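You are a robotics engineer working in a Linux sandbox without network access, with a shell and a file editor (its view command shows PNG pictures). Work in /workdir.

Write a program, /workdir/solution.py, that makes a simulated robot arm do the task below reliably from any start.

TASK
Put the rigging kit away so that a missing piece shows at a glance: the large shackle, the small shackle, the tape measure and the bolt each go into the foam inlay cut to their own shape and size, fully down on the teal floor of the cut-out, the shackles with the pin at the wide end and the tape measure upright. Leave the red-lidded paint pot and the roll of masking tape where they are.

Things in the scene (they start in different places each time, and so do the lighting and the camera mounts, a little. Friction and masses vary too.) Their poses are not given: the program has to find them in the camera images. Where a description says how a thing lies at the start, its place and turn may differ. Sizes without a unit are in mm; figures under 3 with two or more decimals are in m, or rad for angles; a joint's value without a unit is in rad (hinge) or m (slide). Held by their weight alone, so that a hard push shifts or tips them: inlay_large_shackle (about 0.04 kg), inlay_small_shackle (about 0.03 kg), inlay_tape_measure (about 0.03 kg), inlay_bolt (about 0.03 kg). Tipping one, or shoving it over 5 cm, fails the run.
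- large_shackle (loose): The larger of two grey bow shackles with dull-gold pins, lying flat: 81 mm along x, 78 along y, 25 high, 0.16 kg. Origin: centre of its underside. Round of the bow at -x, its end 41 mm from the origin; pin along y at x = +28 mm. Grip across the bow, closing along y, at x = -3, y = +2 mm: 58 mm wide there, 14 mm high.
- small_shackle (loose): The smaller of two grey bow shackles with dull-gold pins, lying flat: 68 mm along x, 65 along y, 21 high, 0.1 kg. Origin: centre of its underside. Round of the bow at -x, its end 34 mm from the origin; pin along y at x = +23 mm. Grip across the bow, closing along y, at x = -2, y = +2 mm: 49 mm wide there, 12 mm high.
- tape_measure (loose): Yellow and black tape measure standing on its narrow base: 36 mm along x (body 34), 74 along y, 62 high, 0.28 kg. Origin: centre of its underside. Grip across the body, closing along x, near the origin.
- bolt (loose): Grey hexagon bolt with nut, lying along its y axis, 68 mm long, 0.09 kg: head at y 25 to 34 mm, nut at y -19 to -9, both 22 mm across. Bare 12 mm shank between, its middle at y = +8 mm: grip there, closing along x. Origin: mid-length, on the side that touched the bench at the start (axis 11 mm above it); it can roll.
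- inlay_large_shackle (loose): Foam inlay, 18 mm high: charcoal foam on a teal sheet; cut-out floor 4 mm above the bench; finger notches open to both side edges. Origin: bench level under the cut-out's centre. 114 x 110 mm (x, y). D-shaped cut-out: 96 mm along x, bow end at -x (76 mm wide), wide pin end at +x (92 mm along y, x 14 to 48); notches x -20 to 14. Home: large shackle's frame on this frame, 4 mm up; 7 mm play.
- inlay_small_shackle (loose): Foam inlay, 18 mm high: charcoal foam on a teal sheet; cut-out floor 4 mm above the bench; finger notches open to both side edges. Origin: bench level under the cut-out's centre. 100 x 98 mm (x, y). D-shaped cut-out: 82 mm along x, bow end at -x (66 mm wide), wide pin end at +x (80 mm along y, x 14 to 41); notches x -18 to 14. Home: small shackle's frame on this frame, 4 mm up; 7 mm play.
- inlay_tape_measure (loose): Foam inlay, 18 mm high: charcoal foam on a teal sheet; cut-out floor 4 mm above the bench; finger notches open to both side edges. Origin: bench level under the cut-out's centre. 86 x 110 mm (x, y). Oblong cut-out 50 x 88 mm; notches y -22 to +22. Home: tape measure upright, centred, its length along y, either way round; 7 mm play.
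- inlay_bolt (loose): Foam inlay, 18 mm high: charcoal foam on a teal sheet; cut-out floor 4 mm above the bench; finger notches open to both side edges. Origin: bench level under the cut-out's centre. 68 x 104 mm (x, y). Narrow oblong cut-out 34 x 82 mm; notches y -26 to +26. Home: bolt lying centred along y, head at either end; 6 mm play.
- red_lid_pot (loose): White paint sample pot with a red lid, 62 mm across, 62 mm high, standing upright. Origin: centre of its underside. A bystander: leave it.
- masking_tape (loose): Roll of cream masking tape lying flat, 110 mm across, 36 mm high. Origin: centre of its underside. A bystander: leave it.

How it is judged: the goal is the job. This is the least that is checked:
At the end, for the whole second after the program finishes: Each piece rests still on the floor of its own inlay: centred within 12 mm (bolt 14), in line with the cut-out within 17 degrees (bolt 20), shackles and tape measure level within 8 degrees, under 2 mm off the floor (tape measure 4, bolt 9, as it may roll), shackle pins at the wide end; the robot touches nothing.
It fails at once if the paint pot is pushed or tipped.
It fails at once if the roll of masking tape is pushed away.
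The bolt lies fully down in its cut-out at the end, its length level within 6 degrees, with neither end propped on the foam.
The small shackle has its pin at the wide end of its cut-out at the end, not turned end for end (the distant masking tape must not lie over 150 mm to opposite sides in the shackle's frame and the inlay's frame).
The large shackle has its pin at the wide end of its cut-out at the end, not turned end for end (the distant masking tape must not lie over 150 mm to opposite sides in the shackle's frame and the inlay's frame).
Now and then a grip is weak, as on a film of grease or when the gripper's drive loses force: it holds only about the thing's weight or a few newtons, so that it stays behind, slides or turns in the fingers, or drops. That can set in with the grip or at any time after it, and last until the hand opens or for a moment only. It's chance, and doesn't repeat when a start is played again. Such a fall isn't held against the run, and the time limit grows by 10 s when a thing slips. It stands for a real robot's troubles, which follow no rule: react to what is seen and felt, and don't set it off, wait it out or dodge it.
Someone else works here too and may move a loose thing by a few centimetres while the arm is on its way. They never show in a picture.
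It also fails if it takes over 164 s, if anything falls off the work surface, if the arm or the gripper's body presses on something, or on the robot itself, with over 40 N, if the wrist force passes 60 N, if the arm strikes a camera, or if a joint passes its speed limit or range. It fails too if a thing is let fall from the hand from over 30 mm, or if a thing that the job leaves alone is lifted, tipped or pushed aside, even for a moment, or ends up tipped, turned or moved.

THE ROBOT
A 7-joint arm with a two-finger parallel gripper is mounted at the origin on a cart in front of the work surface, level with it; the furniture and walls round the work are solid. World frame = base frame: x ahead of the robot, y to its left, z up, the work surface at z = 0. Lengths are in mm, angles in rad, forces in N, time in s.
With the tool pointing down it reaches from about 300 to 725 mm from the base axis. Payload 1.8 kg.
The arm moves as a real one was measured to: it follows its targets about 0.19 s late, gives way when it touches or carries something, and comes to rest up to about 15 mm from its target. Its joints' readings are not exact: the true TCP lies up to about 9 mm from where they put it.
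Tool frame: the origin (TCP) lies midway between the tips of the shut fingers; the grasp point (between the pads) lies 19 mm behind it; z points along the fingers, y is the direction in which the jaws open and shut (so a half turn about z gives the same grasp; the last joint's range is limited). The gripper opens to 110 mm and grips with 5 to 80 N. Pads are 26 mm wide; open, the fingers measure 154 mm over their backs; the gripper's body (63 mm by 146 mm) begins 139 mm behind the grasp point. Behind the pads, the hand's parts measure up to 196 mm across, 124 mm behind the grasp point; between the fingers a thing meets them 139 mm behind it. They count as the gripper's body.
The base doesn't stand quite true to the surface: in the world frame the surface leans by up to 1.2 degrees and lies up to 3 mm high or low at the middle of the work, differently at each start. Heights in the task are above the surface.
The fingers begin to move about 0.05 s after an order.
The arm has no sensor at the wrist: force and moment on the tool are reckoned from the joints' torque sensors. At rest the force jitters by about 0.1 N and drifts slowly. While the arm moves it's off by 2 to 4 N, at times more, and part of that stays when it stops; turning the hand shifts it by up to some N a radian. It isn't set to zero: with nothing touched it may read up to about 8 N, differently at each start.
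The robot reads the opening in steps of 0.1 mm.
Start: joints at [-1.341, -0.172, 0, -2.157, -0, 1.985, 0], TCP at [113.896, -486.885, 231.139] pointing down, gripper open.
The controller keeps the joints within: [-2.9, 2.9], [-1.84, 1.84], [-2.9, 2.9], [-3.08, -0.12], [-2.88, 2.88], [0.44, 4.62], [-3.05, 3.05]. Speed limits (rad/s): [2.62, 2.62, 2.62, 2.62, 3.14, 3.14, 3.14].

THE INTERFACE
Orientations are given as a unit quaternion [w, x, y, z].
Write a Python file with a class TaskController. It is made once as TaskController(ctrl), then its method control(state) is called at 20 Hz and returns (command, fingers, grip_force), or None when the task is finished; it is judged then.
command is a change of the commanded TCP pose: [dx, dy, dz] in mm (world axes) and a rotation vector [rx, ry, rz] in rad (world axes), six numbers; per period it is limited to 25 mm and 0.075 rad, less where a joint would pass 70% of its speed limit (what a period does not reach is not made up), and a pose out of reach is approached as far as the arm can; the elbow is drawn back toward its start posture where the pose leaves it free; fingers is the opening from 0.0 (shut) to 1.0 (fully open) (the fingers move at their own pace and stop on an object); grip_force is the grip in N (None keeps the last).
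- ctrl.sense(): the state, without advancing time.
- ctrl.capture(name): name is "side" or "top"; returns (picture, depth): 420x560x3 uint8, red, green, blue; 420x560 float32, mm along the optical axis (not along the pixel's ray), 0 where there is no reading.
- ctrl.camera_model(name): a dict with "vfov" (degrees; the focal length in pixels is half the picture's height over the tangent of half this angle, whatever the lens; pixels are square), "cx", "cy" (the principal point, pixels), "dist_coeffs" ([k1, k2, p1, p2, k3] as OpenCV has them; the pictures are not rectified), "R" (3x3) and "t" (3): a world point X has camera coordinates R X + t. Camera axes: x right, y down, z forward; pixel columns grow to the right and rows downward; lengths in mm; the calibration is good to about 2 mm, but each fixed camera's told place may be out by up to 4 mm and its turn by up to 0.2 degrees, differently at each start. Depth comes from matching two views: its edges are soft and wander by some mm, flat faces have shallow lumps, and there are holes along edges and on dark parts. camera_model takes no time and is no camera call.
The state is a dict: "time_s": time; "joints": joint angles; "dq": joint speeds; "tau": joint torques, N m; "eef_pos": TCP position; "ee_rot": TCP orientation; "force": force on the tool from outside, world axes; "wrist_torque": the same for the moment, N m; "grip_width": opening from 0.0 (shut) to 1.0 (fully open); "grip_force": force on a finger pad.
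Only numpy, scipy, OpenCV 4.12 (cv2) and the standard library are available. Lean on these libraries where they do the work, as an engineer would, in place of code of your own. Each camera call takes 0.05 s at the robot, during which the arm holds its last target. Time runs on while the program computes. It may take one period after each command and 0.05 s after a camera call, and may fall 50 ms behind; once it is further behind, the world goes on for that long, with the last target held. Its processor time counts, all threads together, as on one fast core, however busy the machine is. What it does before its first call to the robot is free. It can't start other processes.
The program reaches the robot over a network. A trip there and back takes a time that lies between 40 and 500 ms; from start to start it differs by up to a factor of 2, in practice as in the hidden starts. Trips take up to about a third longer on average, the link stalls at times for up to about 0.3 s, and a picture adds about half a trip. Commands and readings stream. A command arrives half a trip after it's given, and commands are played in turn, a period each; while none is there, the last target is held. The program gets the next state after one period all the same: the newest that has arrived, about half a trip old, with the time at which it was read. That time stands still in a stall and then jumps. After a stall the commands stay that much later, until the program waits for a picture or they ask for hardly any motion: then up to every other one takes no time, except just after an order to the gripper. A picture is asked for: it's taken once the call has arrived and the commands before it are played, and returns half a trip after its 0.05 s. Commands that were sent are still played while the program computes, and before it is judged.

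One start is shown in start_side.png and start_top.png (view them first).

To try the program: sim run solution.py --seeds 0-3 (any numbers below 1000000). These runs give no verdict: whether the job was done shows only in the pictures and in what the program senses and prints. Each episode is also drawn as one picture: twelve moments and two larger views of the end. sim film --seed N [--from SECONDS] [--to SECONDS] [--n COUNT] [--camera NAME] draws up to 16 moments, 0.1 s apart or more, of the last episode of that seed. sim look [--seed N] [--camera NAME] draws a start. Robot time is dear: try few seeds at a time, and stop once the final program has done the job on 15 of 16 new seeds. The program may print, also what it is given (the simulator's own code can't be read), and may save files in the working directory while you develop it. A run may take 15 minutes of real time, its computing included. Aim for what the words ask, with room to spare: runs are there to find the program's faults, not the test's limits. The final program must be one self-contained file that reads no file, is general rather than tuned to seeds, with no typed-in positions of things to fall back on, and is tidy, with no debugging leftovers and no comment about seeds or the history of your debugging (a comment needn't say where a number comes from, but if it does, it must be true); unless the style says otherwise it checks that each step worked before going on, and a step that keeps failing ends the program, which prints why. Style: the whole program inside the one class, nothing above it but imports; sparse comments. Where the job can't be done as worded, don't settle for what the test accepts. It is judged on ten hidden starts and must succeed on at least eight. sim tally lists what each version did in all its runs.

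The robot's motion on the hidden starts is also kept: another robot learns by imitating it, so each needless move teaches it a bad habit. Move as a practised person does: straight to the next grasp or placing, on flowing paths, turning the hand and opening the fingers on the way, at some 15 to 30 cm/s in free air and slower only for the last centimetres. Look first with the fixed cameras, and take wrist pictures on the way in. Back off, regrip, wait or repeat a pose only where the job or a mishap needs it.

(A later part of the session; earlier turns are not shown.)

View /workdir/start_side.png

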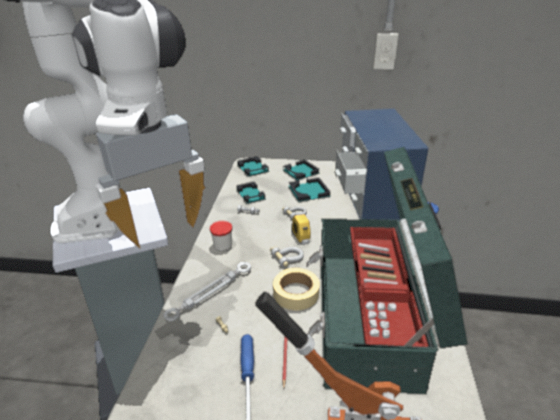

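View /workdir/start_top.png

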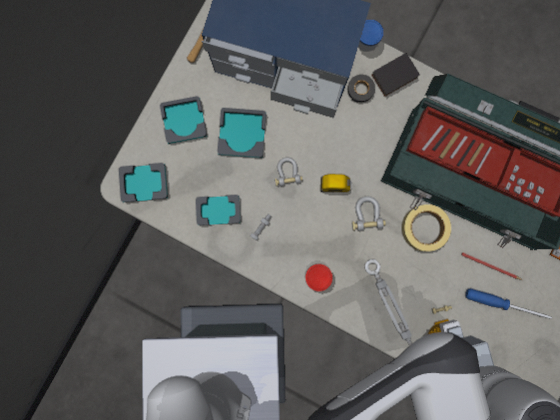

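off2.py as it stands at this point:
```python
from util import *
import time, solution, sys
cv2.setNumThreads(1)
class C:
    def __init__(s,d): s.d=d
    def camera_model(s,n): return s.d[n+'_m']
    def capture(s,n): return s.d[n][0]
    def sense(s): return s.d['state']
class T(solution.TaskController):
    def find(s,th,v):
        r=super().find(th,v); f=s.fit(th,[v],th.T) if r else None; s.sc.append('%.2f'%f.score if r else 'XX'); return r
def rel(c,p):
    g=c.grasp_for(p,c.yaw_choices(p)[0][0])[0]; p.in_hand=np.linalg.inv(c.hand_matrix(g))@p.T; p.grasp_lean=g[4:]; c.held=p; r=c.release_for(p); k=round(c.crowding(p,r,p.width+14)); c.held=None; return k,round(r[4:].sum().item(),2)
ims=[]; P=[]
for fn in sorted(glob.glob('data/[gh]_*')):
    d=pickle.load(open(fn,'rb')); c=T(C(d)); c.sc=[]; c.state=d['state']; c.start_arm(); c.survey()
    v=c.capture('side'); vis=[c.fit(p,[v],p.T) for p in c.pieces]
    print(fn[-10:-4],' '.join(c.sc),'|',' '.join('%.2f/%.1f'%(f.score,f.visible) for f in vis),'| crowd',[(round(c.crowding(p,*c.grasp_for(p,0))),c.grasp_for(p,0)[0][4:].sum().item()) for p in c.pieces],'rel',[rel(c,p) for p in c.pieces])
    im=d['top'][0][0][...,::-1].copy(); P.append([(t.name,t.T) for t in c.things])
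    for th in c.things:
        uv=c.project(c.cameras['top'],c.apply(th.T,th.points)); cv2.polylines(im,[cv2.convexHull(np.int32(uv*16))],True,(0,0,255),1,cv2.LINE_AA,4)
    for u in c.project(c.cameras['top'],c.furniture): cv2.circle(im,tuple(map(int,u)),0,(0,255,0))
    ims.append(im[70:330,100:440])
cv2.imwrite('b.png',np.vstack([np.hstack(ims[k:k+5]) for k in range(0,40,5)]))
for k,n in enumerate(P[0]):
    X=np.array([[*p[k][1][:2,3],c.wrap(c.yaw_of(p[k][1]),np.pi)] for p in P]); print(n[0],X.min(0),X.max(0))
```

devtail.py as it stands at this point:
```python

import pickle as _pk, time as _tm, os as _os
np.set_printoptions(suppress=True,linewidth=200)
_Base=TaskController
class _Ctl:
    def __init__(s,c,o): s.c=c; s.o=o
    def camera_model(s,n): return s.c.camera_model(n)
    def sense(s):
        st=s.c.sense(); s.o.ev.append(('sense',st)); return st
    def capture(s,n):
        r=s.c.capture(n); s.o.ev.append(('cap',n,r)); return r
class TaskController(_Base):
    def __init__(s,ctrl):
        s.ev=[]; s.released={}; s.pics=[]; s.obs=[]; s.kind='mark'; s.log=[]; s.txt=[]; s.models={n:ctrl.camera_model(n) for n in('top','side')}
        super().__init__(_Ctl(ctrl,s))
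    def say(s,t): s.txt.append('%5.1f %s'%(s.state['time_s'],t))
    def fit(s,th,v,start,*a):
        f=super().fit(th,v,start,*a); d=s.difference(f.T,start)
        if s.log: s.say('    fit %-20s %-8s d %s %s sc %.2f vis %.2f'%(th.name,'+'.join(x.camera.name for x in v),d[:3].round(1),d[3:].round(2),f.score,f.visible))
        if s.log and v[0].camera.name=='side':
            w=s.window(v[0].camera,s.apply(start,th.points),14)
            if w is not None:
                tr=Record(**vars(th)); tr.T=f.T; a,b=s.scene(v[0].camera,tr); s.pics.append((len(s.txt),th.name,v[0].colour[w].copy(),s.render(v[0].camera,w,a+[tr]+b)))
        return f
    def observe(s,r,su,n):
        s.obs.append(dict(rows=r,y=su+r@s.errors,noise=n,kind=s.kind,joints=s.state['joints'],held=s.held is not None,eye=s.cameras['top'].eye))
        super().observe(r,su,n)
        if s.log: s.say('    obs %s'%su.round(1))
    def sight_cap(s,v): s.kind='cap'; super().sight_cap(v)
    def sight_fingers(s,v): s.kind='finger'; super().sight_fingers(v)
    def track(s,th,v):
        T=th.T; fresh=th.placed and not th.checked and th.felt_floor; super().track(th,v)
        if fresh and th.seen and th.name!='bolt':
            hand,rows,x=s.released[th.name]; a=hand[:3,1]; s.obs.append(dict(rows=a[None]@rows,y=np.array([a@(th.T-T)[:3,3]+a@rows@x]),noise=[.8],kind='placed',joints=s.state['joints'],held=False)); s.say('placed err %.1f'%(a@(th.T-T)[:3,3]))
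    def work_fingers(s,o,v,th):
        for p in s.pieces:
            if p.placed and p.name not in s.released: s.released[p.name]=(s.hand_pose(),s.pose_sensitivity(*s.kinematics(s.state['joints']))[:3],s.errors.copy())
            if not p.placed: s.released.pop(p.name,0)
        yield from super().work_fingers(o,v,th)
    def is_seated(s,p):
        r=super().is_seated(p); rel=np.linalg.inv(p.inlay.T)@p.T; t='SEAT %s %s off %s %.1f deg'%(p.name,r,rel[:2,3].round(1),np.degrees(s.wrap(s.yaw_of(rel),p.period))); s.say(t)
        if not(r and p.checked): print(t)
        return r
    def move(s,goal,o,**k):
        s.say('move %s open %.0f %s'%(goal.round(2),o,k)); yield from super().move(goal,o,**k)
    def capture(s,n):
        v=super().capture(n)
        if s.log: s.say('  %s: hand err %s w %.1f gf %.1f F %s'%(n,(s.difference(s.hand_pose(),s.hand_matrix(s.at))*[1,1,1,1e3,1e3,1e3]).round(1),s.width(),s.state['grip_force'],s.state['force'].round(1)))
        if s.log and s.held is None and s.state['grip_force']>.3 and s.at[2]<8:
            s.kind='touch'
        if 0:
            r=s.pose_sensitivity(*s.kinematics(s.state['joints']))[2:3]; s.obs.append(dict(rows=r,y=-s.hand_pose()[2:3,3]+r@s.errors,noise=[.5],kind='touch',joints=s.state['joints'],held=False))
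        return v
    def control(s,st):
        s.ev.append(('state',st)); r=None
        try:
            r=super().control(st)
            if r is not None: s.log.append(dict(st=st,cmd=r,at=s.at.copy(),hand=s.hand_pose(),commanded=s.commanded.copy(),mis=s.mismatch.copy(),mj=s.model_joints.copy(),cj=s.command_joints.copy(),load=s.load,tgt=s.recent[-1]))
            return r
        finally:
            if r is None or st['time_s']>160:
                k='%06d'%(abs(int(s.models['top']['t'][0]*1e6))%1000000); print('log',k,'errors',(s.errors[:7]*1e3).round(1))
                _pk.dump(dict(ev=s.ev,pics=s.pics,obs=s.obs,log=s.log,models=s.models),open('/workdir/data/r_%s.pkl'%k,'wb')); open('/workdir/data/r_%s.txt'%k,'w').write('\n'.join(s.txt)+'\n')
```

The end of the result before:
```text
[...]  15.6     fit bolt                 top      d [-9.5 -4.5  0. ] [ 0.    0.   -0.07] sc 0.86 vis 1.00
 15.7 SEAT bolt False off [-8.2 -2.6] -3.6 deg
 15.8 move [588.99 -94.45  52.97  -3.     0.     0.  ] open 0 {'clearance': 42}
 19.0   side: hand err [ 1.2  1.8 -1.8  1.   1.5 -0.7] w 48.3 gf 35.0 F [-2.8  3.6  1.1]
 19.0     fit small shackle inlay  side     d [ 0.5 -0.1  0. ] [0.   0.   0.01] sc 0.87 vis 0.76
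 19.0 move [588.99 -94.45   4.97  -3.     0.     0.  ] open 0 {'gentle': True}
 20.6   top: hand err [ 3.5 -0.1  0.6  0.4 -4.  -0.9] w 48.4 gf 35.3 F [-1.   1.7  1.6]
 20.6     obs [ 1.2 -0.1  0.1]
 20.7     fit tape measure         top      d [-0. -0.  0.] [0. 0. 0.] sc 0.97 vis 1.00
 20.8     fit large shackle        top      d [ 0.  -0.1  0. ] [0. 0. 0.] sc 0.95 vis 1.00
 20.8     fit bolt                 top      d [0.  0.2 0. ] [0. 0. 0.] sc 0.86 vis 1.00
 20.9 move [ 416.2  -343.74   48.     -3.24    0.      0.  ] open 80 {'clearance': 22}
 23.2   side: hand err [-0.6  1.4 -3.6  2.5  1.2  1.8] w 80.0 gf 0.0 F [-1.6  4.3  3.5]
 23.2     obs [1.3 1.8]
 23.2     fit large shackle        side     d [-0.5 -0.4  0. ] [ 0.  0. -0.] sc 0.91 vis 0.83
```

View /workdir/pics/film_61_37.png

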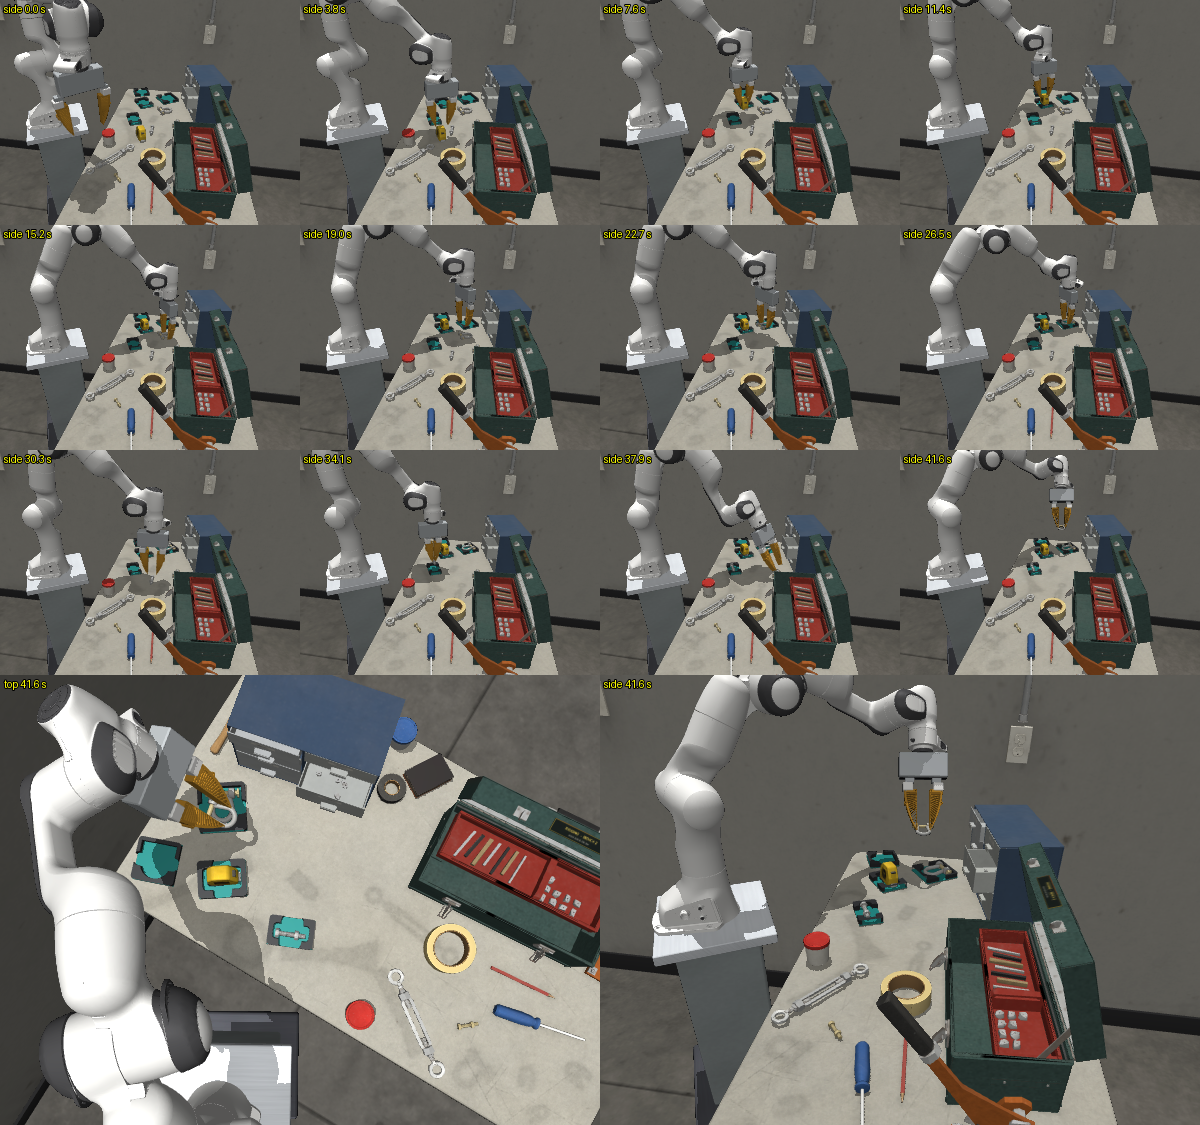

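```bash
cd /workdir && cat > off5.py <<'E'
exec(open('off2.py').read().split('ims=[]')[0])
for fn in sorted(glob.glob('data/[gh]_*'))[:40:5]:
    d=pickle.load(open(fn,'rb')); c=T(C(d)); c.sc=[]; c.state=d['state']; c.start_arm()
    out=[]
    for n in('top','side'):
        v=c.capture(n); cam=v.camera; P=cam.eye+cam.rays@cam.R*v.depth[...,None]; P=P[v.depth>0]
        m=(P[:,1]>250)&(P[:,2]>260)&(P[:,2]<800)&(P[:,0]>300)&(P[:,0]<900)
        out.append((m.sum(),np.percentile(P[m,1],[1,10,50,90]).round() if m.any() else 0))
        if n=='top':
            m=(abs(P[:,2])<12)&(P[:,0]>300)&(P[:,0]<700); out.append(np.percentile(P[m,1],99.9).round())
            m=(abs(P[:,2])<12)&(P[:,1]>-400)&(P[:,1]<200)&(P[:,0]>130); out.append(np.percentile(P[m,0],[.1,1]).round())
    print(out,cam.eye.round(),c.cameras['top'].eye.round())
E
python off5.py; sed -n 1,200p data/r_568790.txt | grep -E "^ (3[0-9]|1[3-8])\." ; python cal.py 888399 350844 219887 556183 788804 002885 646587 965673 012602 466427 568790 976637 451453 922243 270519 | grep -v "^(" | cut -c1-200
```

```text
[(np.int64(5486), array([251., 256., 284., 340.])), np.float64(429.0), array([131., 137.]), (np.int64(6518), array([251., 261., 313., 370.]))] [   16. -1233.   717.] [ 306. -188. 1357.]
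[(np.int64(5591), array([251., 255., 280., 328.])), np.float64(435.0), array([131., 138.]), (np.int64(8212), array([251., 267., 329., 394.]))] [   45. -1234.   748.] [ 337. -198. 1371.]
[(np.int64(5626), array([251., 255., 283., 328.])), np.float64(428.0), array([131., 137.]), (np.int64(7781), array([252., 261., 318., 377.]))] [   30. -1222.   724.] [ 300. -167. 1333.]
[(np.int64(5052), array([251., 256., 283., 332.])), np.float64(430.0), array([131., 137.]), (np.int64(9096), array([251., 267., 335., 408.]))] [   61. -1253.   718.] [ 306. -210. 1332.]
[(np.int64(4214), array([250., 255., 278., 326.])), np.float64(438.0), array([131., 142.]), (np.int64(8196), array([251., 265., 328., 393.]))] [   40. -1229.   761.] [ 322. -150. 1361.]
[(np.int64(5254), array([250., 256., 282., 328.])), np.float64(436.0), array([131., 137.]), (np.int64(7666), array([252., 268., 333., 398.]))] [   45. -1233.   767.] [ 335. -155. 1364.]
[(np.int64(6840), array([251., 255., 282., 335.])), np.float64(435.0), array([131., 150.]), (np.int64(7209), array([252., 264., 322., 381.]))] [   20. -1238.   730.] [ 280. -160. 1358.]
[(np.int64(5053), array([251., 255., 283., 330.])), np.float64(441.0), array([131., 137.]), (np.int64(7890), array([252., 266., 329., 396.]))] [   52. -1231.   726.] [ 331. -187. 1355.]
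 13.1   side: hand err [ 0.6  0.  -1.9  0.9  3.4 -2.1] w 80.0 gf 0.0 F [-4.7  3.7  0.1]
 13.1     obs [ 1.1 -1.7]
 13.1     fit large shackle        side     d [-0.  -1.6  0. ] [ 0.  0. -0.] sc 0.87 vis 0.98
 13.1 move [ 545.99 -142.42    0.5    -2.94    0.      0.  ] open 80 {'gentle': True}
 14.8   top: hand err [ 1.9  0.5 -2.4  1.8 -0.4 -1.6] w 80.0 gf 0.0 F [-1.6  0.9  0. ]
 14.9     obs [0.1 0.6 0.7]
 14.9     fit large shackle inlay  top      d [0.4 0.8 0. ] [0. 0. 0.] sc 0.99 vis 0.28
 14.9     fit bolt inlay           top      d [ 0.1 -0.   0. ] [ 0.  0. -0.] sc 0.96 vis 0.88
 15.0     fit bolt                 top      d [-3.5 -2.4  0. ] [0.   0.   0.01] sc 0.92 vis 1.00
 15.1 SEAT bolt True off [-0.7 -1.3] 1.1 deg
 15.2 move [415.66 -27.6   52.    -0.11   0.     0.  ] open 0 {'clearance': 42}
 16.0 move [615.77 -30.99 100.    -2.46   0.     0.  ] open 0 {'clearance': 25}
 17.6   top: hand err [ 0.3  0.2 -2.4 -1.5  3.8  0.7] w 0.4 gf 0.0 F [-3.7  2.4 -2.3]
 17.6     fit tape measure inlay   top      d [0. 0. 0.] [0. 0. 0.] sc 0.00 vis 0.00
 17.6     fit large shackle inlay  top      d [-0.1  0.1  0. ] [ 0.  0. -0.] sc 0.99 vis 0.99
 17.6     fit small shackle inlay  top      d [-0.1  0.4  0. ] [ 0.  0. -0.] sc 0.98 vis 0.68
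 17.6     fit bolt inlay           top      d [0.2 0.1 0. ] [0. 0. 0.] sc 0.98 vis 0.45
 17.6     fit paint pot            top      d [-0.  0.  0.] [0. 0. 0.] sc 0.98 vis 1.00
 17.6     fit tape measure         top      d [-0.  0.  0.] [ 0.  0. -0.] sc 0.96 vis 1.00
 17.6     fit small shackle        top      d [ 0.2 -0.1  0. ] [0. 0. 0.] sc 0.97 vis 1.00
 17.6     fit bolt                 top      d [-0.1 -0.1  0. ] [0. 0. 0.] sc 0.94 vis 0.62
 17.6     fit large shackle        top      d [-1.7 -1.7  0. ] [ 0.    0.   -0.07] sc 0.97 vis 1.00
 17.6 SEAT large shackle False off [134.8 -98.8] -162.6 deg
 17.6 move [ 547.03 -144.27   48.     -2.95    0.      0.  ] open 80 {'clearance': 22}
 31.0   top: hand err [ 3.1 -1.2 -2.5 -0.7 -2.7 -0.5] w 58.0 gf 0.0 F [-3.4  1.7 -1.1]
 31.0     obs [-0.3  0.4 -0.8]
 31.1     fit tape measure inlay   top      d [0. 0. 0.] [ 0.  0. -0.] sc 0.98 vis 1.00
 31.1     fit large shackle inlay  top      d [-0.6 -0.3  0. ] [0.   0.   0.01] sc 0.92 vis 0.30
 31.1     fit large shackle        top      d [-2.  -2.3  0. ] [ 0.    0.   -0.02] sc 0.95 vis 0.52
 31.3 move [701.7    6.66  48.96   1.5    0.     0.  ] open 0 {'clearance': 22}
 33.8   side: hand err [ 0.5  0.5  0.4 -2.2 -0.2 -2.1] w 37.6 gf 34.6 F [-4.1  1.7 -4.3]
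 33.8     fit tape measure inlay   side     d [2.4 2.5 0. ] [ 0.    0.   -0.06] sc 0.87 vis 0.83
 33.8 move [701.7    6.66  12.96   1.5    0.     0.  ] open 0 {'gentle': True}
 35.2   top: hand err [ 2.5 -0.6 13.1 -1.5 -4.2 -3.5] w 37.6 gf 34.6 F [-6.9 -0.4  2. ]
 35.2     obs [1.3 1.4 0.8]
 35.2 move [701.7    6.66  53.31   1.5    0.     0.  ] open 0 {'clearance': 22}
 36.3   side: hand err [-2.1  0.2 -0.7  4.2  2.3  3. ] w 37.6 gf 34.6 F [-4.9  2.1 -4.8]
 36.3     fit tape measure inlay   side     d [1.2 2.6 0. ] [ 0.    0.   -0.03] sc 0.90 vis 0.85
 36.3 move [701.7    6.66  12.96   1.5    0.     0.  ] open 0 {'gentle': True}
 37.8   top: hand err [ 0.5  0.1  0.1  3.4 -2.9  1.2] w 37.6 gf 34.6 F [-5.   0.8 -1.4]
 37.8     obs [-1.4 -0.3  2. ]
 37.9     fit small shackle        top      d [ 0.2 -0.1  0. ] [0. 0. 0.] sc 0.97 vis 1.00
 38.0 move [ 596.63 -323.91   48.      2.47    0.1     0.  ] open 71 {'clearance': 22}
cost 774.3 q [-0.  0.  0. -0.  0. -0.  0.] cap [ 0.  0. -0.  0.] fing,touch,mark [ 0. -0. -0.]
 sd [0.001 0.001 0.001 0.001 0.001 0.001 0.001 0.    0.    0.    0.    0.    0.    0.   ]
cost 611.5 q [ 0.505  7.461 -1.226 -2.054 16.655 -4.825 -0.   ] cap [ 0. -0. -0.  0.] fing,touch,mark [ 0. -0. -0.]
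 sd [ 1.581  1.495  1.564  1.415  1.434  1.549 30.     0.     0.     0.     0.     0.     0.     0.   ]
cost 678.6 q [-0.  0.  0. -0.  0. -0.  0.] cap [-0.213  2.247 -1.408  4.031] fing,touch,mark [ 4.031 -2.255  1.851]
 sd [0.001 0.001 0.001 0.001 0.001 0.001 0.001 0.354 0.316 0.873 0.735 1.039 0.771 0.684]
cost 545.4 q [-1.967  5.887 -1.804 -4.395 25.665 -0.18   0.   ] cap [ 0.825 -2.558 -0.582  2.903] fing,touch,mark [ 2.045 -2.05   0.306]
 sd [ 1.593  1.555  1.628  1.711  2.225  2.301 20.     0.539  0.5    0.907  0.787  1.064  0.791  0.701]
[[ 0.261  2.711 -0.314  5.852 -1.137 -3.501  0.     0.854 -1.177 -2.842  2.584 -1.187  0.142 -1.72   4.287  1.128  3.745 -2.504  1.959  0.822]
 [ 1.339 -3.181 -1.32  -3.096  0.187 -2.857 -0.     0.421 -1.546  3.041 -0.803  0.335  0.408 -0.466  1.371 -4.89   1.443  0.283 -2.12  -1.24 ]
 [-3.49  -2.244  1.191 -5.024  1.519  3.119  0.    -1.538  2.394  0.117  0.     1.398 -0.793  4.017 -2.208 -0.283 -0.314 -2.283  3.209 -0.583]
 [-0.364  2.784 -2.149 -1.947  1.89   2.514  0.     0.717  2.484 -0.048 -0.793  0.712 -0.455 -0.737 -4.727  4.43   4.322 -0.881  1.916  0.321]
 [ 0.516  2.672  0.499  3.748 -0.711 -2.037 -0.    -0.885  0.351 -2.314 -0.549 -0.342  0.109 -0.583  3.511  0.63   5.783 -0.373 -3.15   0.645]
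 [-0.079 -1.321  1.217  3.699  0.544 -3.496 -0.    -1.168 -0.497 -3.48   1.179 -0.329  0.148 -2.373  4.494  0.237  2.139  0.808  0.084 -0.503]
 [-0.63   1.035 -1.433  4.278 -1.207 -2.985 -0.    -1.119 -0.267 -2.873  0.951  0.115  0.018  2.343  1.941 -1.216  0.147 -2.459  0.321 -0.334]
 [ 0.989  1.687 -2.156  2.053 -1.534 -2.201  0.     3.518  1.564 -4.053  0.951 -1.527 -0.338 -3.433  2.954  0.63   3.489 -0.181  4.814  0.503]
 [-1.174  0.99   2.18  -1.69   0.104  2.857 -0.    -2.123 -1.638  1.733 -0.299  2.084  0.203  0.695  3.23   1.428  1.277 -0.874 -2.062 -0.494]
 [-0.458 -2.647  0.654 -2.587 -0.508  2.362 -0.     1.141  1.588  2.983  0.823 -0.08  -0.398 -0.99  -1.239 -0.142  1.015 -1.496 -3.263  0.598]
 [ 2.817 -2.813 -1.228 -4.073  3.131  3.519  0.     1.352  0.299  4.35  -1.738  1.389  0.293  0.714  1.598 -1.989 -1.06   1.141 -1.167 -0.301]
 [ 1.261 -1.897 -0.576  0.289 -1.184 -1.795 -0.    -2.182 -1.626 -1.673 -0.755  0.211  0.6    1.331  0.017 -1.029  3.739 -2.43   0.937  0.34 ]
 [-0.099  0.836 -1.176 -0.541 -0.378  2.709 -0.    -1.98   1.841 -0.797  0.604  1.612 -0.136 -0.523 -2.618 -0.788  1.437 -2.597  0.397  0.603]
 [-1.29   2.446  3.244  0.366 -0.943 -0.04  -0.     1.1    2.832 -4.305  0.691  0.012 -0.675 -4.063 -0.578  5.123  4.474 -0.635 -0.166  0.267]
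 [ 0.278 -0.689  1.255 -1.6    1.832  1.821  0.     1.26   3.925 -0.131  0.619  0.386 -0.6   -3.174 -2.153 -0.356  1.127 -0.563 -1.373 -0.528]]
cap [0.497 0.657 0.882]
finger [0.505 3.427]
touch [1.872]
mark [0.48  0.727]
```

```bash
cd /workdir && cat ident4.py; cat > errs.py <<'E'
import sys,re,numpy as np
np.set_printoptions(suppress=True,precision=1,linewidth=200)
R={}
for k in sys.argv[1:]:
    last=None
    for l in open('data/r_%s.txt'%k):
        if ' move ' in l: last=('gentle' if 'gentle' in l else 'free')+(' held' if 'open 0 ' in l else '')
        m=re.search(r'hand err \[(.*?)\]',l)
        if m and last: R.setdefault(last,[]).append(np.array(m.group(1).split(),float)); last=None
for k,v in R.items(): print(k,len(v),np.median(v,0),np.std(v,0))
E
python errs.py 888399 350844 219887 556183 788804 002885 646587 965673; python errs.py 012602 466427 568790 976637 451453 922243 270519
cat > off5.py <<'E'
exec(open('off2.py').read().split('ims=[]')[0])
for fn in sorted(glob.glob('data/[gh]_*'))[:40:5]:
    d=pickle.load(open(fn,'rb')); c=T(C(d)); c.sc=[]; c.state=d['state']; c.start_arm()
    for n in('top','side'):
        v=c.capture(n); cam=v.camera; P=cam.eye+cam.rays@cam.R*v.depth[...,None]; P=P[v.depth>0]
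        m=(P[:,1]>100)&(P[:,2]>300)&(P[:,2]<800)&(P[:,0]>250)&(P[:,0]<900)
        A=np.c_[P[m,0],P[m,2],np.ones(m.sum())]; x=np.linalg.lstsq(A,P[m,1])[0]; print(n,m.sum(),x,np.std(A@x-P[m,1]),end=' ')
    c.survey(); print([ (p.inlay.T[:2,3].round(),round((x[0]*p.inlay.T[0,3]+x[2]-p.inlay.T[1,3])/np.hypot(1,x[0]))) for p in c.pieces])
E
python off5.py
```

```text
from util import *
import sys
from scipy.optimize import least_squares
tool=np.eye(4); tool[2,3]=348.3; dt=.0125
def jac(q,L):
    T=np.eye(4);T[2,3]=L;J=fk(q,T)[1];J[:3]/=1000;return J
segs=[]
for k in sys.argv[1:]:
    d=pickle.load(open('data/r_%s.pkl'%k,'rb')); L=d['log']; ev=d['ev']; starts=[]; i=-1; last=None
    for e in ev:
        if e[0]=='state': i+=1
        if e[0]=='sense':
            if starts and starts[-1][0]==i: starts.pop()
            starts.append((i,e[1]))
    starts.append((len(L),None))
    for (a,s0),(b,s1) in zip(starts,starts[1:]):
        if b-a<12 or s0['grip_force']>36: continue
        S=[l['st'] for l in L[a+1:b]]+([s1] if s1 else []); t=np.array([s['time_s'] for s in S]); Q=np.array([s['joints'] for s in S])
        q=s0['joints']+L[a]['cj']-L[a]['mj']; C=[]
        for l in L[max(a-1,0):b]:
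            Td=l['commanded']
            for it in range(3):
                T,J=fk(q,tool); J[:3]/=1000; e=np.r_[(Td[:3,3]-T[:3,3])/1000,Ro.from_matrix(Td[:3,:3]@T[:3,:3].T).as_rotvec()]; Ji=np.linalg.pinv(J); q=q+Ji@e
                if it==0: q=q-(np.eye(7)-Ji@J)[:,2]*.041*q[2]
            C.append(q)
        if a==0: C=[C[0]]+C
        lag=t[:b-a-1]-.05*np.arange(1,b-a); base=np.median(lag[-len(lag)//2:]); tp=base+.05*np.arange(-1,b-a)
        hz=np.array([l['hand'][2,3] for l in L[a+1:b]]+[L[b-1]['at'][2]]*(s1 is not None)); w=np.ones(len(t)); endz=L[b-1]['at'][2]
        if endz<30 and (L[b-1]['load']>.1 or (s1 and s1['grip_force']>.05)): w[hz<endz+8]=0
        t0=s0['time_s']; segs.append(dict(t=t-t0,Q=Q,C=np.array(C),tp=tp-t0,q0=s0['joints'],v0=s0['dq'],w=w,load=np.array([L[a]['load']]+[l['load'] for l in L[a:b]])))
ns=len(segs); N=int(max(s['t'][-1] for s in segs)/dt)+3; tt=np.arange(N)*dt; print(ns,N)
for s in segs:
    Qi=np.array([np.interp(tt[::8],np.r_[0,s['t']],np.r_[s['q0'][j],s['Q'][:,j]]) for j in range(7)]).T
    s['JF']=np.repeat([jac(q,107) for q in Qi],8,0)[:N]; s['JT']=np.repeat([jac(q,348.3) for q in Qi],8,0)[:N]
JF=np.array([s['JF'] for s in segs]); JT=np.array([s['JT'] for s in segs]); A=np.einsum('snki,snkj->snij',JF[:,:,:3],JF[:,:,:3]); W=np.einsum('snki,snkj->snij',JF[:,:,3:],JF[:,:,3:])
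names=dict(Kq=[20,15,35,18,25,17,12],Kx=[350,17],Dq=[3,4,4,4,3,1.5,1.5],Dx=[35,2.5],f=[.5,.9,.52,.65,.73,.64,.42],b=[0,.15,0,.3,0,.1,0],M=[4,.05],Mq=[.4,.4,.4,.3,.1,.1,.1])
x0=np.concatenate([np.array(v,float) for v in names.values()]); o=np.cumsum([0]+[len(v) for v in names.values()]); sl={k:slice(a,b) for k,a,b in zip(names,o,o[1:])}; npar=len(x0)
def sim(X,DE):
    B=len(X); g=lambda k:X[:,sl[k]]; I=np.eye(7)
    C=np.array([[np.array([np.interp(tt,s['tp']+de[i],s['C'][:,j]) for j in range(7)]).T for i,s in enumerate(segs)] for de in DE[:2]]); C=C[[0,1]+[0]*(B-2)] if B>1 else C
    LD=np.array([np.interp(tt,s['tp']+DE[0][i]+.15,s['load']) for i,s in enumerate(segs)])
    q=np.tile([s['q0'] for s in segs],(B,1,1)); v=np.tile([s['v0'] for s in segs],(B,1,1)); out=[]; f=g('f')[:,None]
    mat=lambda a,b,n:(g(a)[:,None]*I)[:,None]+g(b)[:,0,None,None,None]*A[:,n]+g(b)[:,1,None,None,None]*W[:,n]
    for n in range(N):
        if n%8==0: Km,Dm,Mm=mat('Kq','Kx',n),mat('Dq','Dx',n),mat('Mq','M',n); H=Mm/dt+Dm+Km*dt
        r=(Km@(C[:,:,n]-q)[...,None]+Mm@v[...,None]/dt)[...,0]+g('b')[:,None]-LD[:,n,None]*JT[:,n,2]
        for it in range(4):
            for j in range(7):
                u=r[...,j]-(H[...,j,:]*v).sum(-1)+H[...,j,j]*v[...,j]; v[...,j]=(u-np.clip(u,-f[...,j],f[...,j]))/H[...,j,j]
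        q=q+v*dt; out.append(q)
    out=np.array(out); R=[]
    for i,s in enumerate(segs):
        k=(s['t']/dt).astype(int).clip(1); w=(s['t']/dt-k)[:,None,None]; e=out[k-1,:,i]*(1-w)+out[k,:,i]*w-s['Q'][:,None]
        sp=np.linalg.norm(np.gradient(s['Q'],axis=0),axis=1)
        R.append((np.einsum('nij,nbj->bni',JT[i,k],e)*np.array([1000]*3+[200]*3)*(s['w']/(1+sp/.02))[:,None]).reshape(B,-1))
    return R
sc=np.where(x0==0,.1,np.abs(x0)); x=x0.copy(); de=np.full(ns,.3)
for it in range(12):
    h=sc*.02; R=sim(np.vstack([x,x,x+np.diag(h)]),[de,de+.004]); r=np.concatenate([a[0] for a in R]); Jx=np.hstack([(a[2:]-a[0])/h[:,None] for a in R]).T
    Jd=np.zeros((len(r),ns)); p=0
    for i,a in enumerate(R): Jd[p:p+a.shape[1],i]=(a[1]-a[0])/.004; p+=a.shape[1]
    J=np.c_[Jx*(it>2),Jd]; w=1/np.sqrt(1+(r/.7)**2); P=np.r_[(8/sc)**2,np.ones(ns)]
    dx=np.linalg.solve(J.T*w@J+np.diag(P)*1.5,-(J.T@(w*r))-P*np.r_[x-x0,de-.3]); x=x+dx[:npar]; de=de+dx[npar:]
    for k in('M','Mq','Dq','Kq'): x[sl[k]]=np.maximum(x[sl[k]],.2*x0[sl[k]])
    if it%5==0 or it==21: print(it,np.abs(r).reshape(-1,6).mean(0))
for k in names: print(k,x[sl[k]].round(3).tolist())
print(de.round(2))
for a,s in zip(R,segs): print(a[0].reshape(-1,6)[np.nonzero(s['w'])[0][-1]].round(1),end='')
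free 43 [ 0.   0.8 -1.6  0.7  1.9  0.4] [0.8 1.  0.8 1.4 1.2 1.3]
gentle 35 [ 0.3  0.  -1.5  0.  -0.4  0.5] [0.6 0.6 0.5 1.4 1.2 1.7]
free held 37 [-0.2 -0.4 -1.  -1.1  1.7 -0.5] [0.7 0.7 1.2 1.7 1.3 1.1]
gentle held 34 [ 0.9 -0.1  1.  -0.2 -3.1  0. ] [0.7 0.6 1.4 1.6 1.8 1.1]
free 37 [ 0.6  0.1 -1.5  0.3  1.8 -0.1] [1.8 1.2 1.5 2.2 1.7 2. ]
gentle 30 [ 1.6 -0.6 -1.6  0.6 -1.4 -0.1] [1.6 2.3 1.7 2.4 1.7 2.3]
free held 31 [ 1.1  0.1 -1.  -1.4  1.5 -0.1] [1.4 0.9 1.1 2.7 1.6 2.8]
gentle held 30 [ 2.4 -0.1  0.   0.2 -2.3  0.4] [0.8 0.7 2.5 1.3 1.6 1.7]
top 12787 [ -0.585  -0.008 621.496] 2.7769359681901977 side 12565 [ -0.584  -0.023 622.368] 7.653326616829389 [(array([ 664., -106.]), 294), (array([684.,  37.]), 160), (array([ 424., -114.]), 423), (array([452.,  54.]), 263)]
top 10843 [ -0.575   0.016 620.983] 2.922852766746709 side 14008 [ -0.56    0.016 606.675] 14.38307171199713 [(array([603., -76.]), 301), (array([464., -30.]), 329), (array([658.,  70.]), 146), (array([495., 111.]), 190)]
top 12365 [ -0.579  -0.001 621.564] 2.8470618093473568 side 14759 [ -0.562   0.003 601.333] 10.334123052820088 [(array([628.,  48.]), 175), (array([481., -22.]), 308), (array([514., 152.]), 140), (array([ 656., -113.]), 302)]
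top 11952 [ -0.578  -0.014 622.103] 2.954211090058741 side 15175 [ -0.573  -0.005 624.358] 9.122738206912235 [(array([497., -27.]), 318), (array([691.,  68.]), 139), (array([507., 145.]), 164), (array([ 658., -104.]), 305)]
top 10543 [ -0.585   0.022 620.132] 2.4866296141637614 side 14109 [ -0.569   0.003 618.249] 10.237265356980943 [(array([ 420., -107.]), 422), (array([662., -71.]), 272), (array([637.,  81.]), 152), (array([526.,  19.]), 260)]
top 10167 [ -0.574   0.009 621.715] 2.3801212033804315 side 12665 [ -0.578   0.012 621.539] 9.628679939179543 [(array([434.,  -6.]), 327), (array([682.,  60.]), 145), (array([622., -87.]), 302), (array([546., 110.]), 170)]
top 11876 [ -0.566   0.012 607.457] 2.8570712124159496 side 13165 [ -0.572  -0.006 620.592] 8.946237769466343 [(array([673.,  58.]), 154), (array([638., -98.]), 307), (array([502., 104.]), 200), (array([439., -55.]), 369)]
top 11745 [ -0.575  -0.008 622.504] 2.623513834259747 side 13917 [ -0.571  -0.017 621.667] 10.07568626458262 [(array([520., 177.]), 128), (array([655., -92.]), 295), (array([650.,  86.]), 142), (array([480.,  17.]), 287)]
```

```bash
cd /workdir && sed -i '$d' cal.py && echo "solve(np.r_[[.02]*7,10,10,10,10,5,e,e],2); solve(np.r_[[.02]*7,e,e,e,e,e,e,e],0)" >> cal.py && python cal.py 888399 350844 219887 556183 788804 002885 646587 965673 012602 466427 568790 976637 451453 922243 270519 | grep -E "cost|sd|touch|placed|^cap|^fing|^mark" | cut -c1-200 | awk '/placed/{c++; if(c>12)next} {print}'; grep -h "placed err" data/r_{012602,466427,568790,976637,451453,922243,270519}.txt | awk '{printf "%s ",$4}'
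```

```text
cost 550.5 q [-1.991  6.547 -1.851 -4.907 25.649  1.008  0.   ] cap [ 0.936 -2.586 -2.209  2.888] fing,touch,mark [ 0.042 -0.     0.   ]
 sd [ 1.593  1.541  1.625  1.702  2.185  2.259 20.     0.533  0.494  0.643  0.785  0.4    0.     0.   ]
(0, 'touch', array([ 442., -189.,    2.])) [-1.2]
(0, 'placed', array([ 442., -189.,    2.])) [-2.3]
(0, 'placed', array([ 621., -226.,    6.])) [-0.5]
(0, 'placed', array([541.,  25., 103.])) [0.3]
(1, 'placed', array([ 412., -255.,    3.])) [-0.7]
(1, 'placed', array([671.,  49., 111.])) [0.8]
(1, 'placed', array([538., 100., 105.])) [0.3]
(2, 'placed', array([ 466., -304.,   12.])) [1.]
(2, 'placed', array([512.,   1., 107.])) [-0.2]
(3, 'placed', array([ 442., -382.,    2.])) [-1.4]
(3, 'placed', array([ 512., -195.,    4.])) [0.6]
(3, 'placed', array([479.,  72., 105.])) [0.5]
(4, 'touch', array([ 470., -174.,    6.])) [-2.2]
(4, 'placed', array([ 470., -174.,    6.])) [-0.8]
(7, 'touch', array([ 387., -199.,    3.])) [-1.1]
(8, 'touch', array([ 425., -172.,    5.])) [0.6]
(9, 'touch', array([ 414., -228.,    3.])) [1.]
(11, 'touch', array([ 384., -211.,    6.])) [-0.1]
(11, 'touch', array([ 594., -372.,    9.])) [-0.4]
(11, 'touch', array([ 420., -347.,    8.])) [0.1]
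(12, 'touch', array([ 442., -391.,    2.])) [-0.2]
(12, 'touch', array([ 385., -198.,    3.])) [0.2]
(12, 'touch', array([ 552., -198.,    4.])) [0.1]
(13, 'touch', array([ 382., -221.,    3.])) [-0.3]
(13, 'touch', array([ 555., -297.,    7.])) [-0.1]
(13, 'touch', array([ 604., -383.,   17.])) [-6.9]
cap [0.495 0.652 0.88 ]
finger [0.514 3.441]
touch [1.869]
mark [0.479 0.727]
cost 612.0 q [ 0.494  7.441 -1.212 -2.053 16.602 -4.81   0.   ] cap [ 0. -0. -0.  0.] fing,touch,mark [ 0. -0. -0.]
 sd [ 1.578  1.493  1.561  1.413  1.432  1.547 20.     0.     0.     0.     0.     0.     0.     0.   ]
-1.0 -2.1 1.8 -2.0 1.3 2.4 -0.6 2.6 2.2 -0.2 1.2 -0.5 0.9 -3.3 0.9 -2.8 1.4 1.8 1.1 0.7 1.4
```

```bash
cd /workdir && cat > desc.py <<'E'
import sys,pickle,numpy as np,matplotlib; matplotlib.use('Agg'); import matplotlib.pyplot as plt
sets=[s.split(',') for s in sys.argv[1:]]
fig,ax=plt.subplots(len(sets),4,figsize=(20,5*len(sets)),squeeze=False)
for a,keys in zip(ax,sets):
  for k in keys:
    d=pickle.load(open('data/r_%s.pkl'%k,'rb')); L=d['log']
    at=np.array([l['at'] for l in L]); H=np.array([l['hand'] for l in L]); held=np.array([l['load']>.1 for l in L])
    ends=[i for i in range(30,len(L)-8) if at[i,2]<20 and at[i,2]==at[i+1,2] and at[i-1,2]>at[i,2]]
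    for e in ends:
        s=slice(e-22,e+4); tip=H[s,:3,3]; z=H[s,:3,2]; spot=tip[:,:2]-z[:,:2]/z[:,2:]*tip[:,2:]*0+0; from math import tan
        g=at[e]; 
        if abs(g[4:]).max()>0: continue
        err=tip[:,:2]-g[:2]; u=g[:2]/np.linalg.norm(g[:2])
        o=2*held[e]; a[o].plot(err@u,tip[:,2]-g[2],c=plt.cm.jet((np.linalg.norm(g[:2])-380)/340)); a[o+1].plot(err@[-u[1],u[0]],tip[:,2]-g[2],c=plt.cm.jet((np.linalg.norm(g[:2])-380)/340))
  for x in a: x.set_xlim(-8,8); x.set_ylim(-4,50); x.grid()
plt.tight_layout(); plt.savefig('a.png',dpi=70)
E
python desc.py 888399,350844,219887,556183,788804,002885,646587,965673 012602,466427,568790,976637,451453,922243,270519; tail -25 data/r_922243.txt | head -18
```

View /workdir/a.png

```text
 35.0     fit small shackle inlay  top      d [-0. -0.  0.] [ 0.  0. -0.] sc 0.98 vis 1.00
 35.1     fit large shackle inlay  top      d [-0.1 -0.   0. ] [0. 0. 0.] sc 0.95 vis 0.78
 35.1     fit large shackle        top      d [ 2.1 -1.2  0. ] [ 0.    0.   -0.03] sc 0.94 vis 1.00
 35.1 placed err 1.4
 35.2 SEAT large shackle True off [ 4.7 -2.1] -1.5 deg
 35.3 move [694.27  77.57  60.55   3.05  -0.15   0.  ] open 0 {'clearance': 42}
 39.4   side: hand err [-1.   1.3  0.1  0.3  0.9 -1.2] w 46.7 gf 34.8 F [ 1.3 -1.9 -1.5]
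 39.4     fit small shackle inlay  side     d [-0.2 -1.9  0. ] [ 0.    0.   -0.01] sc 0.93 vis 0.97
 39.4 move [694.27  77.57  12.55   3.05  -0.15   0.  ] open 0 {'gentle': True}
 41.1   top: hand err [ 2.4 -0.3 -0.1 -1.7 -4.1  1.9] w 46.7 gf 34.8 F [ 1.4 -3.7 -2. ]
 41.2     obs [-0.4 -1.9  2.8]
 41.3 move [491.02 161.76 100.     3.05  -0.     0.  ] open 63 {'clearance': 15}
 43.4   top: hand err [-2.2 -1.9 -0.8 -0.7  1.  -7.7] w 63.0 gf 0.0 F [ 3.8 -2.7  0.7]
 43.4     fit tape measure inlay   top      d [-0.5  0.1  0. ] [0.   0.   0.01] sc 0.92 vis 0.38
 43.4     fit tape measure         top      d [ 0.6 -1.   0. ] [ 0.    0.   -0.03] sc 0.96 vis 0.61
 43.4     fit large shackle inlay  top      d [ 0. -0.  0.] [0. 0. 0.] sc 0.98 vis 0.78
 43.4     fit large shackle        top      d [ 0. -0.  0.] [ 0.  0. -0.] sc 0.94 vis 1.00
 43.4     fit small shackle inlay  top      d [-0.3 -0.1  0. ] [ 0.  0. -0.] sc 0.94 vis 0.81
Traceback (most recent call last):
  File "/workdir/desc.py", line 1, in <module>
    import sys,pickle,numpy as np,matplotlib; matplotlib.use('Agg'); import matplotlib.pyplot as plt
    ^^^^^^^^^^^^^^^^^^^^^^^^^^^^^^^^^^^^^^^^
ModuleNotFoundError: No module named 'matplotlib'
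```

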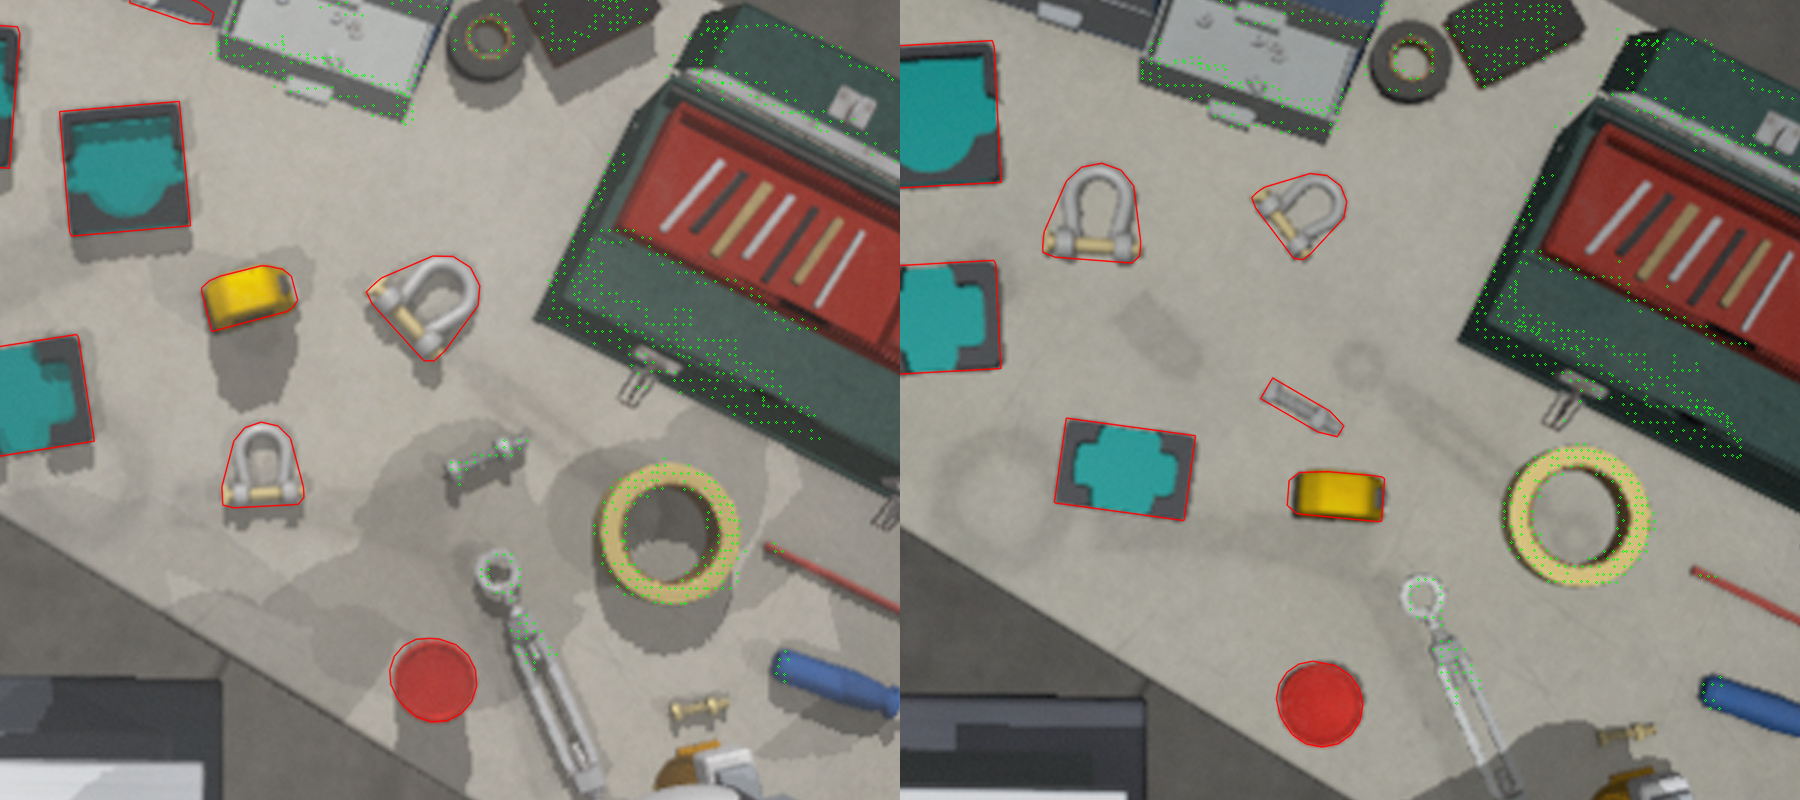

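```bash
cd /workdir && cat > desc.py <<'E'
import sys,pickle,numpy as np
np.set_printoptions(suppress=True,precision=1,linewidth=200)
for keys in sys.argv[1:]:
  R={0:[],1:[]}
  for k in keys.split(','):
    d=pickle.load(open('data/r_%s.pkl'%k,'rb')); L=d['log']
    at=np.array([l['at'] for l in L]); H=np.array([l['hand'] for l in L]); held=np.array([l['load']>.1 for l in L])
    for e in [i for i in range(30,len(L)-8) if at[i,2]<20 and at[i,2]==at[i+1,2] and at[i-1,2]>at[i,2]]:
        g=at[e]; s=slice(e-20,e+4); tip=H[s,:3,3]
        if abs(g[4:]).max()>0: continue
        err=tip[:,:2]-g[:2]; u=g[:2]/np.linalg.norm(g[:2]); h=tip[:,2]-g[2]; o=np.argsort(h)
        R[int(held[e])].append([np.interp([30,20,14,8,-5],h[o],(err@v)[o]) for v in(u,[-u[1],u[0]])])
        if k=='568790' and held[e]: print(g.round(),np.array(R[1][-1]).ravel())
  for k,v in R.items(): print(k,len(v),np.mean(v,0).ravel(),np.std(v,0).ravel())
E
python desc.py 888399,350844,219887,556183,788804,002885,646587,965673 012602,466427,568790,976637,451453,922243,270519; tail -36 data/r_922243.txt | head -12; grep -A3 "move.*gentle" data/r_922243.txt | grep -E "move|hand"
```

```text
0 34 [-0.3 -0.5 -0.6 -0.7  0.4 -0.1 -0.4 -0.5 -0.4  0.1] [0.5 0.6 0.7 0.6 0.5 0.7 0.9 0.9 0.9 0.6]
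1 31 [ 0.1 -0.1 -0.3 -0.4  0.8 -0.5 -0.5 -0.5 -0.4 -0.2] [0.5 0.6 0.6 0.6 0.7 0.6 0.8 0.8 0.9 0.6]
[529. 169.   4.  -2.   0.   0.] [-0.8 -1.4 -1.6 -1.8  3.1 -0.9 -1.  -0.9 -0.7  0.2]
[414. -27.   4.  -0.   0.   0.] [ 1.7  1.8  1.5  1.2  1.  -0.6 -1.  -1.1 -1.  -0.4]
[702.   7.  13.   2.   0.   0.] [ 0.  -1.7 -2.1  2.4  2.4 -0.2 -1.3 -1.3 -0.2 -0.2]
[702.   7.  13.   2.   0.   0.] [ 0.3  1.4  1.3  0.7 -0.2  0.7  1.1  1.   0.9  0.6]
0 28 [-0.7 -1.1 -1.2 -1.3  1.2 -0.   0.1  0.2  0.3  0.2] [1.7 1.4 1.3 1.1 1.5 1.  1.  0.9 0.9 0.5]
1 27 [-0.8 -1.4 -1.4 -1.2  1.8 -0.6 -0.9 -0.9 -0.8 -0. ] [1.2 1.4 1.4 1.4 1.3 0.9 0.9 0.8 0.7 0.7]
 30.0     fit small shackle        top      d [-0.  0.  0.] [0. 0. 0.] sc 0.97 vis 1.00
 30.2 move [ 595.49 -385.35   48.     -0.61   -0.15    0.  ] open 71 {'clearance': 22}
 32.7   side: hand err [ 3.2  4.9  3.3  3.9 -3.1 -2.7] w 71.3 gf 1.8 F [-3.1  0.3  2.8]
 33.2   top: hand err [ 3.2  4.9  3.3  3.9 -3.1 -2.7] w 71.3 gf 1.9 F [-3.3  0.5  2.8]
 33.2     obs [ 1.2 -0.7 -1. ]
 33.2     obs [ -0.5 -19.9]
 33.2     fit small shackle        side+top d [0. 0. 0.] [0. 0. 0.] sc 0.00 vis 0.00
 33.2 move [ 595.49 -385.35    2.     -0.61   -0.15    0.  ] open 71 {'gentle': True}
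 34.9   top: hand err [ 8.  11.1  6.6  6.9 -3.5  8.9] w 71.7 gf 5.4 F [3.  3.3 3.7]
 34.9     obs [-7.1]
 35.0     obs [ 0.6 -0.2 -0.6]
 35.0     fit small shackle inlay  top      d [-0. -0.  0.] [ 0.  0. -0.] sc 0.98 vis 1.00
  4.5 move [ 379.77 -212.38    0.5    -1.33    0.      0.  ] open 44 {'gentle': True}
  6.2   top: hand err [-0.2 -0.6  0.2 -3.8 -1.  -0.1] w 44.4 gf 2.8 F [-6.1 -1.1  5.8]
  8.8 move [496.46  17.59   4.5   -1.49   0.     0.  ] open 0 {'gentle': True}
 10.5   top: hand err [ 3.2 -0.2 -0.3  0.3 -6.   0.8] w 13.6 gf 35.1 F [-2.9 -1.2  1.3]
 12.9 move [ 537.86 -198.74   12.     -0.97    0.      0.  ] open 58 {'gentle': True}
 14.9   top: hand err [ 2.1 -0.9 -1.7  1.5  0.3  1.1] w 58.0 gf 0.0 F [-2.6 -3.2  0.1]
 17.7 move [546.63 129.47  14.72  -1.49   0.     0.  ] open 0 {'gentle': True}
 19.3   top: hand err [ 2.  -0.1 -0.4 -0.8 -0.9  4.1] w 37.8 gf 34.5 F [-1.4 -2.2 -1.4]
 22.6 move [ 551.39 -286.93    0.5    -2.84    0.      0.  ] open 80 {'gentle': True}
 24.3   top: hand err [ 1.5 -0.5 -0.8  0.2  0.2  0.5] w 80.1 gf 0.8 F [ 1.2 -1.2  1.1]
 28.2 move [626.85 -94.92   4.03   0.1    0.     0.  ] open 0 {'gentle': True}
 29.9   top: hand err [ 2.8 -0.4  0.3 -0.7 -2.2  0.6] w 58.1 gf 35.2 F [-0.8 -5.7 -0.7]
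 33.2 move [ 595.49 -385.35    2.     -0.61   -0.15    0.  ] open 71 {'gentle': True}
 34.9   top: hand err [ 8.  11.1  6.6  6.9 -3.5  8.9] w 71.7 gf 5.4 F [3.  3.3 3.7]
 39.4 move [694.27  77.57  12.55   3.05  -0.15   0.  ] open 0 {'gentle': True}
 41.1   top: hand err [ 2.4 -0.3 -0.1 -1.7 -4.1  1.9] w 46.7 gf 34.8 F [ 1.4 -3.7 -2. ]
 41.3 move [491.02 161.76 100.     3.05  -0.     0.  ] open 63 {'clearance': 15}
```

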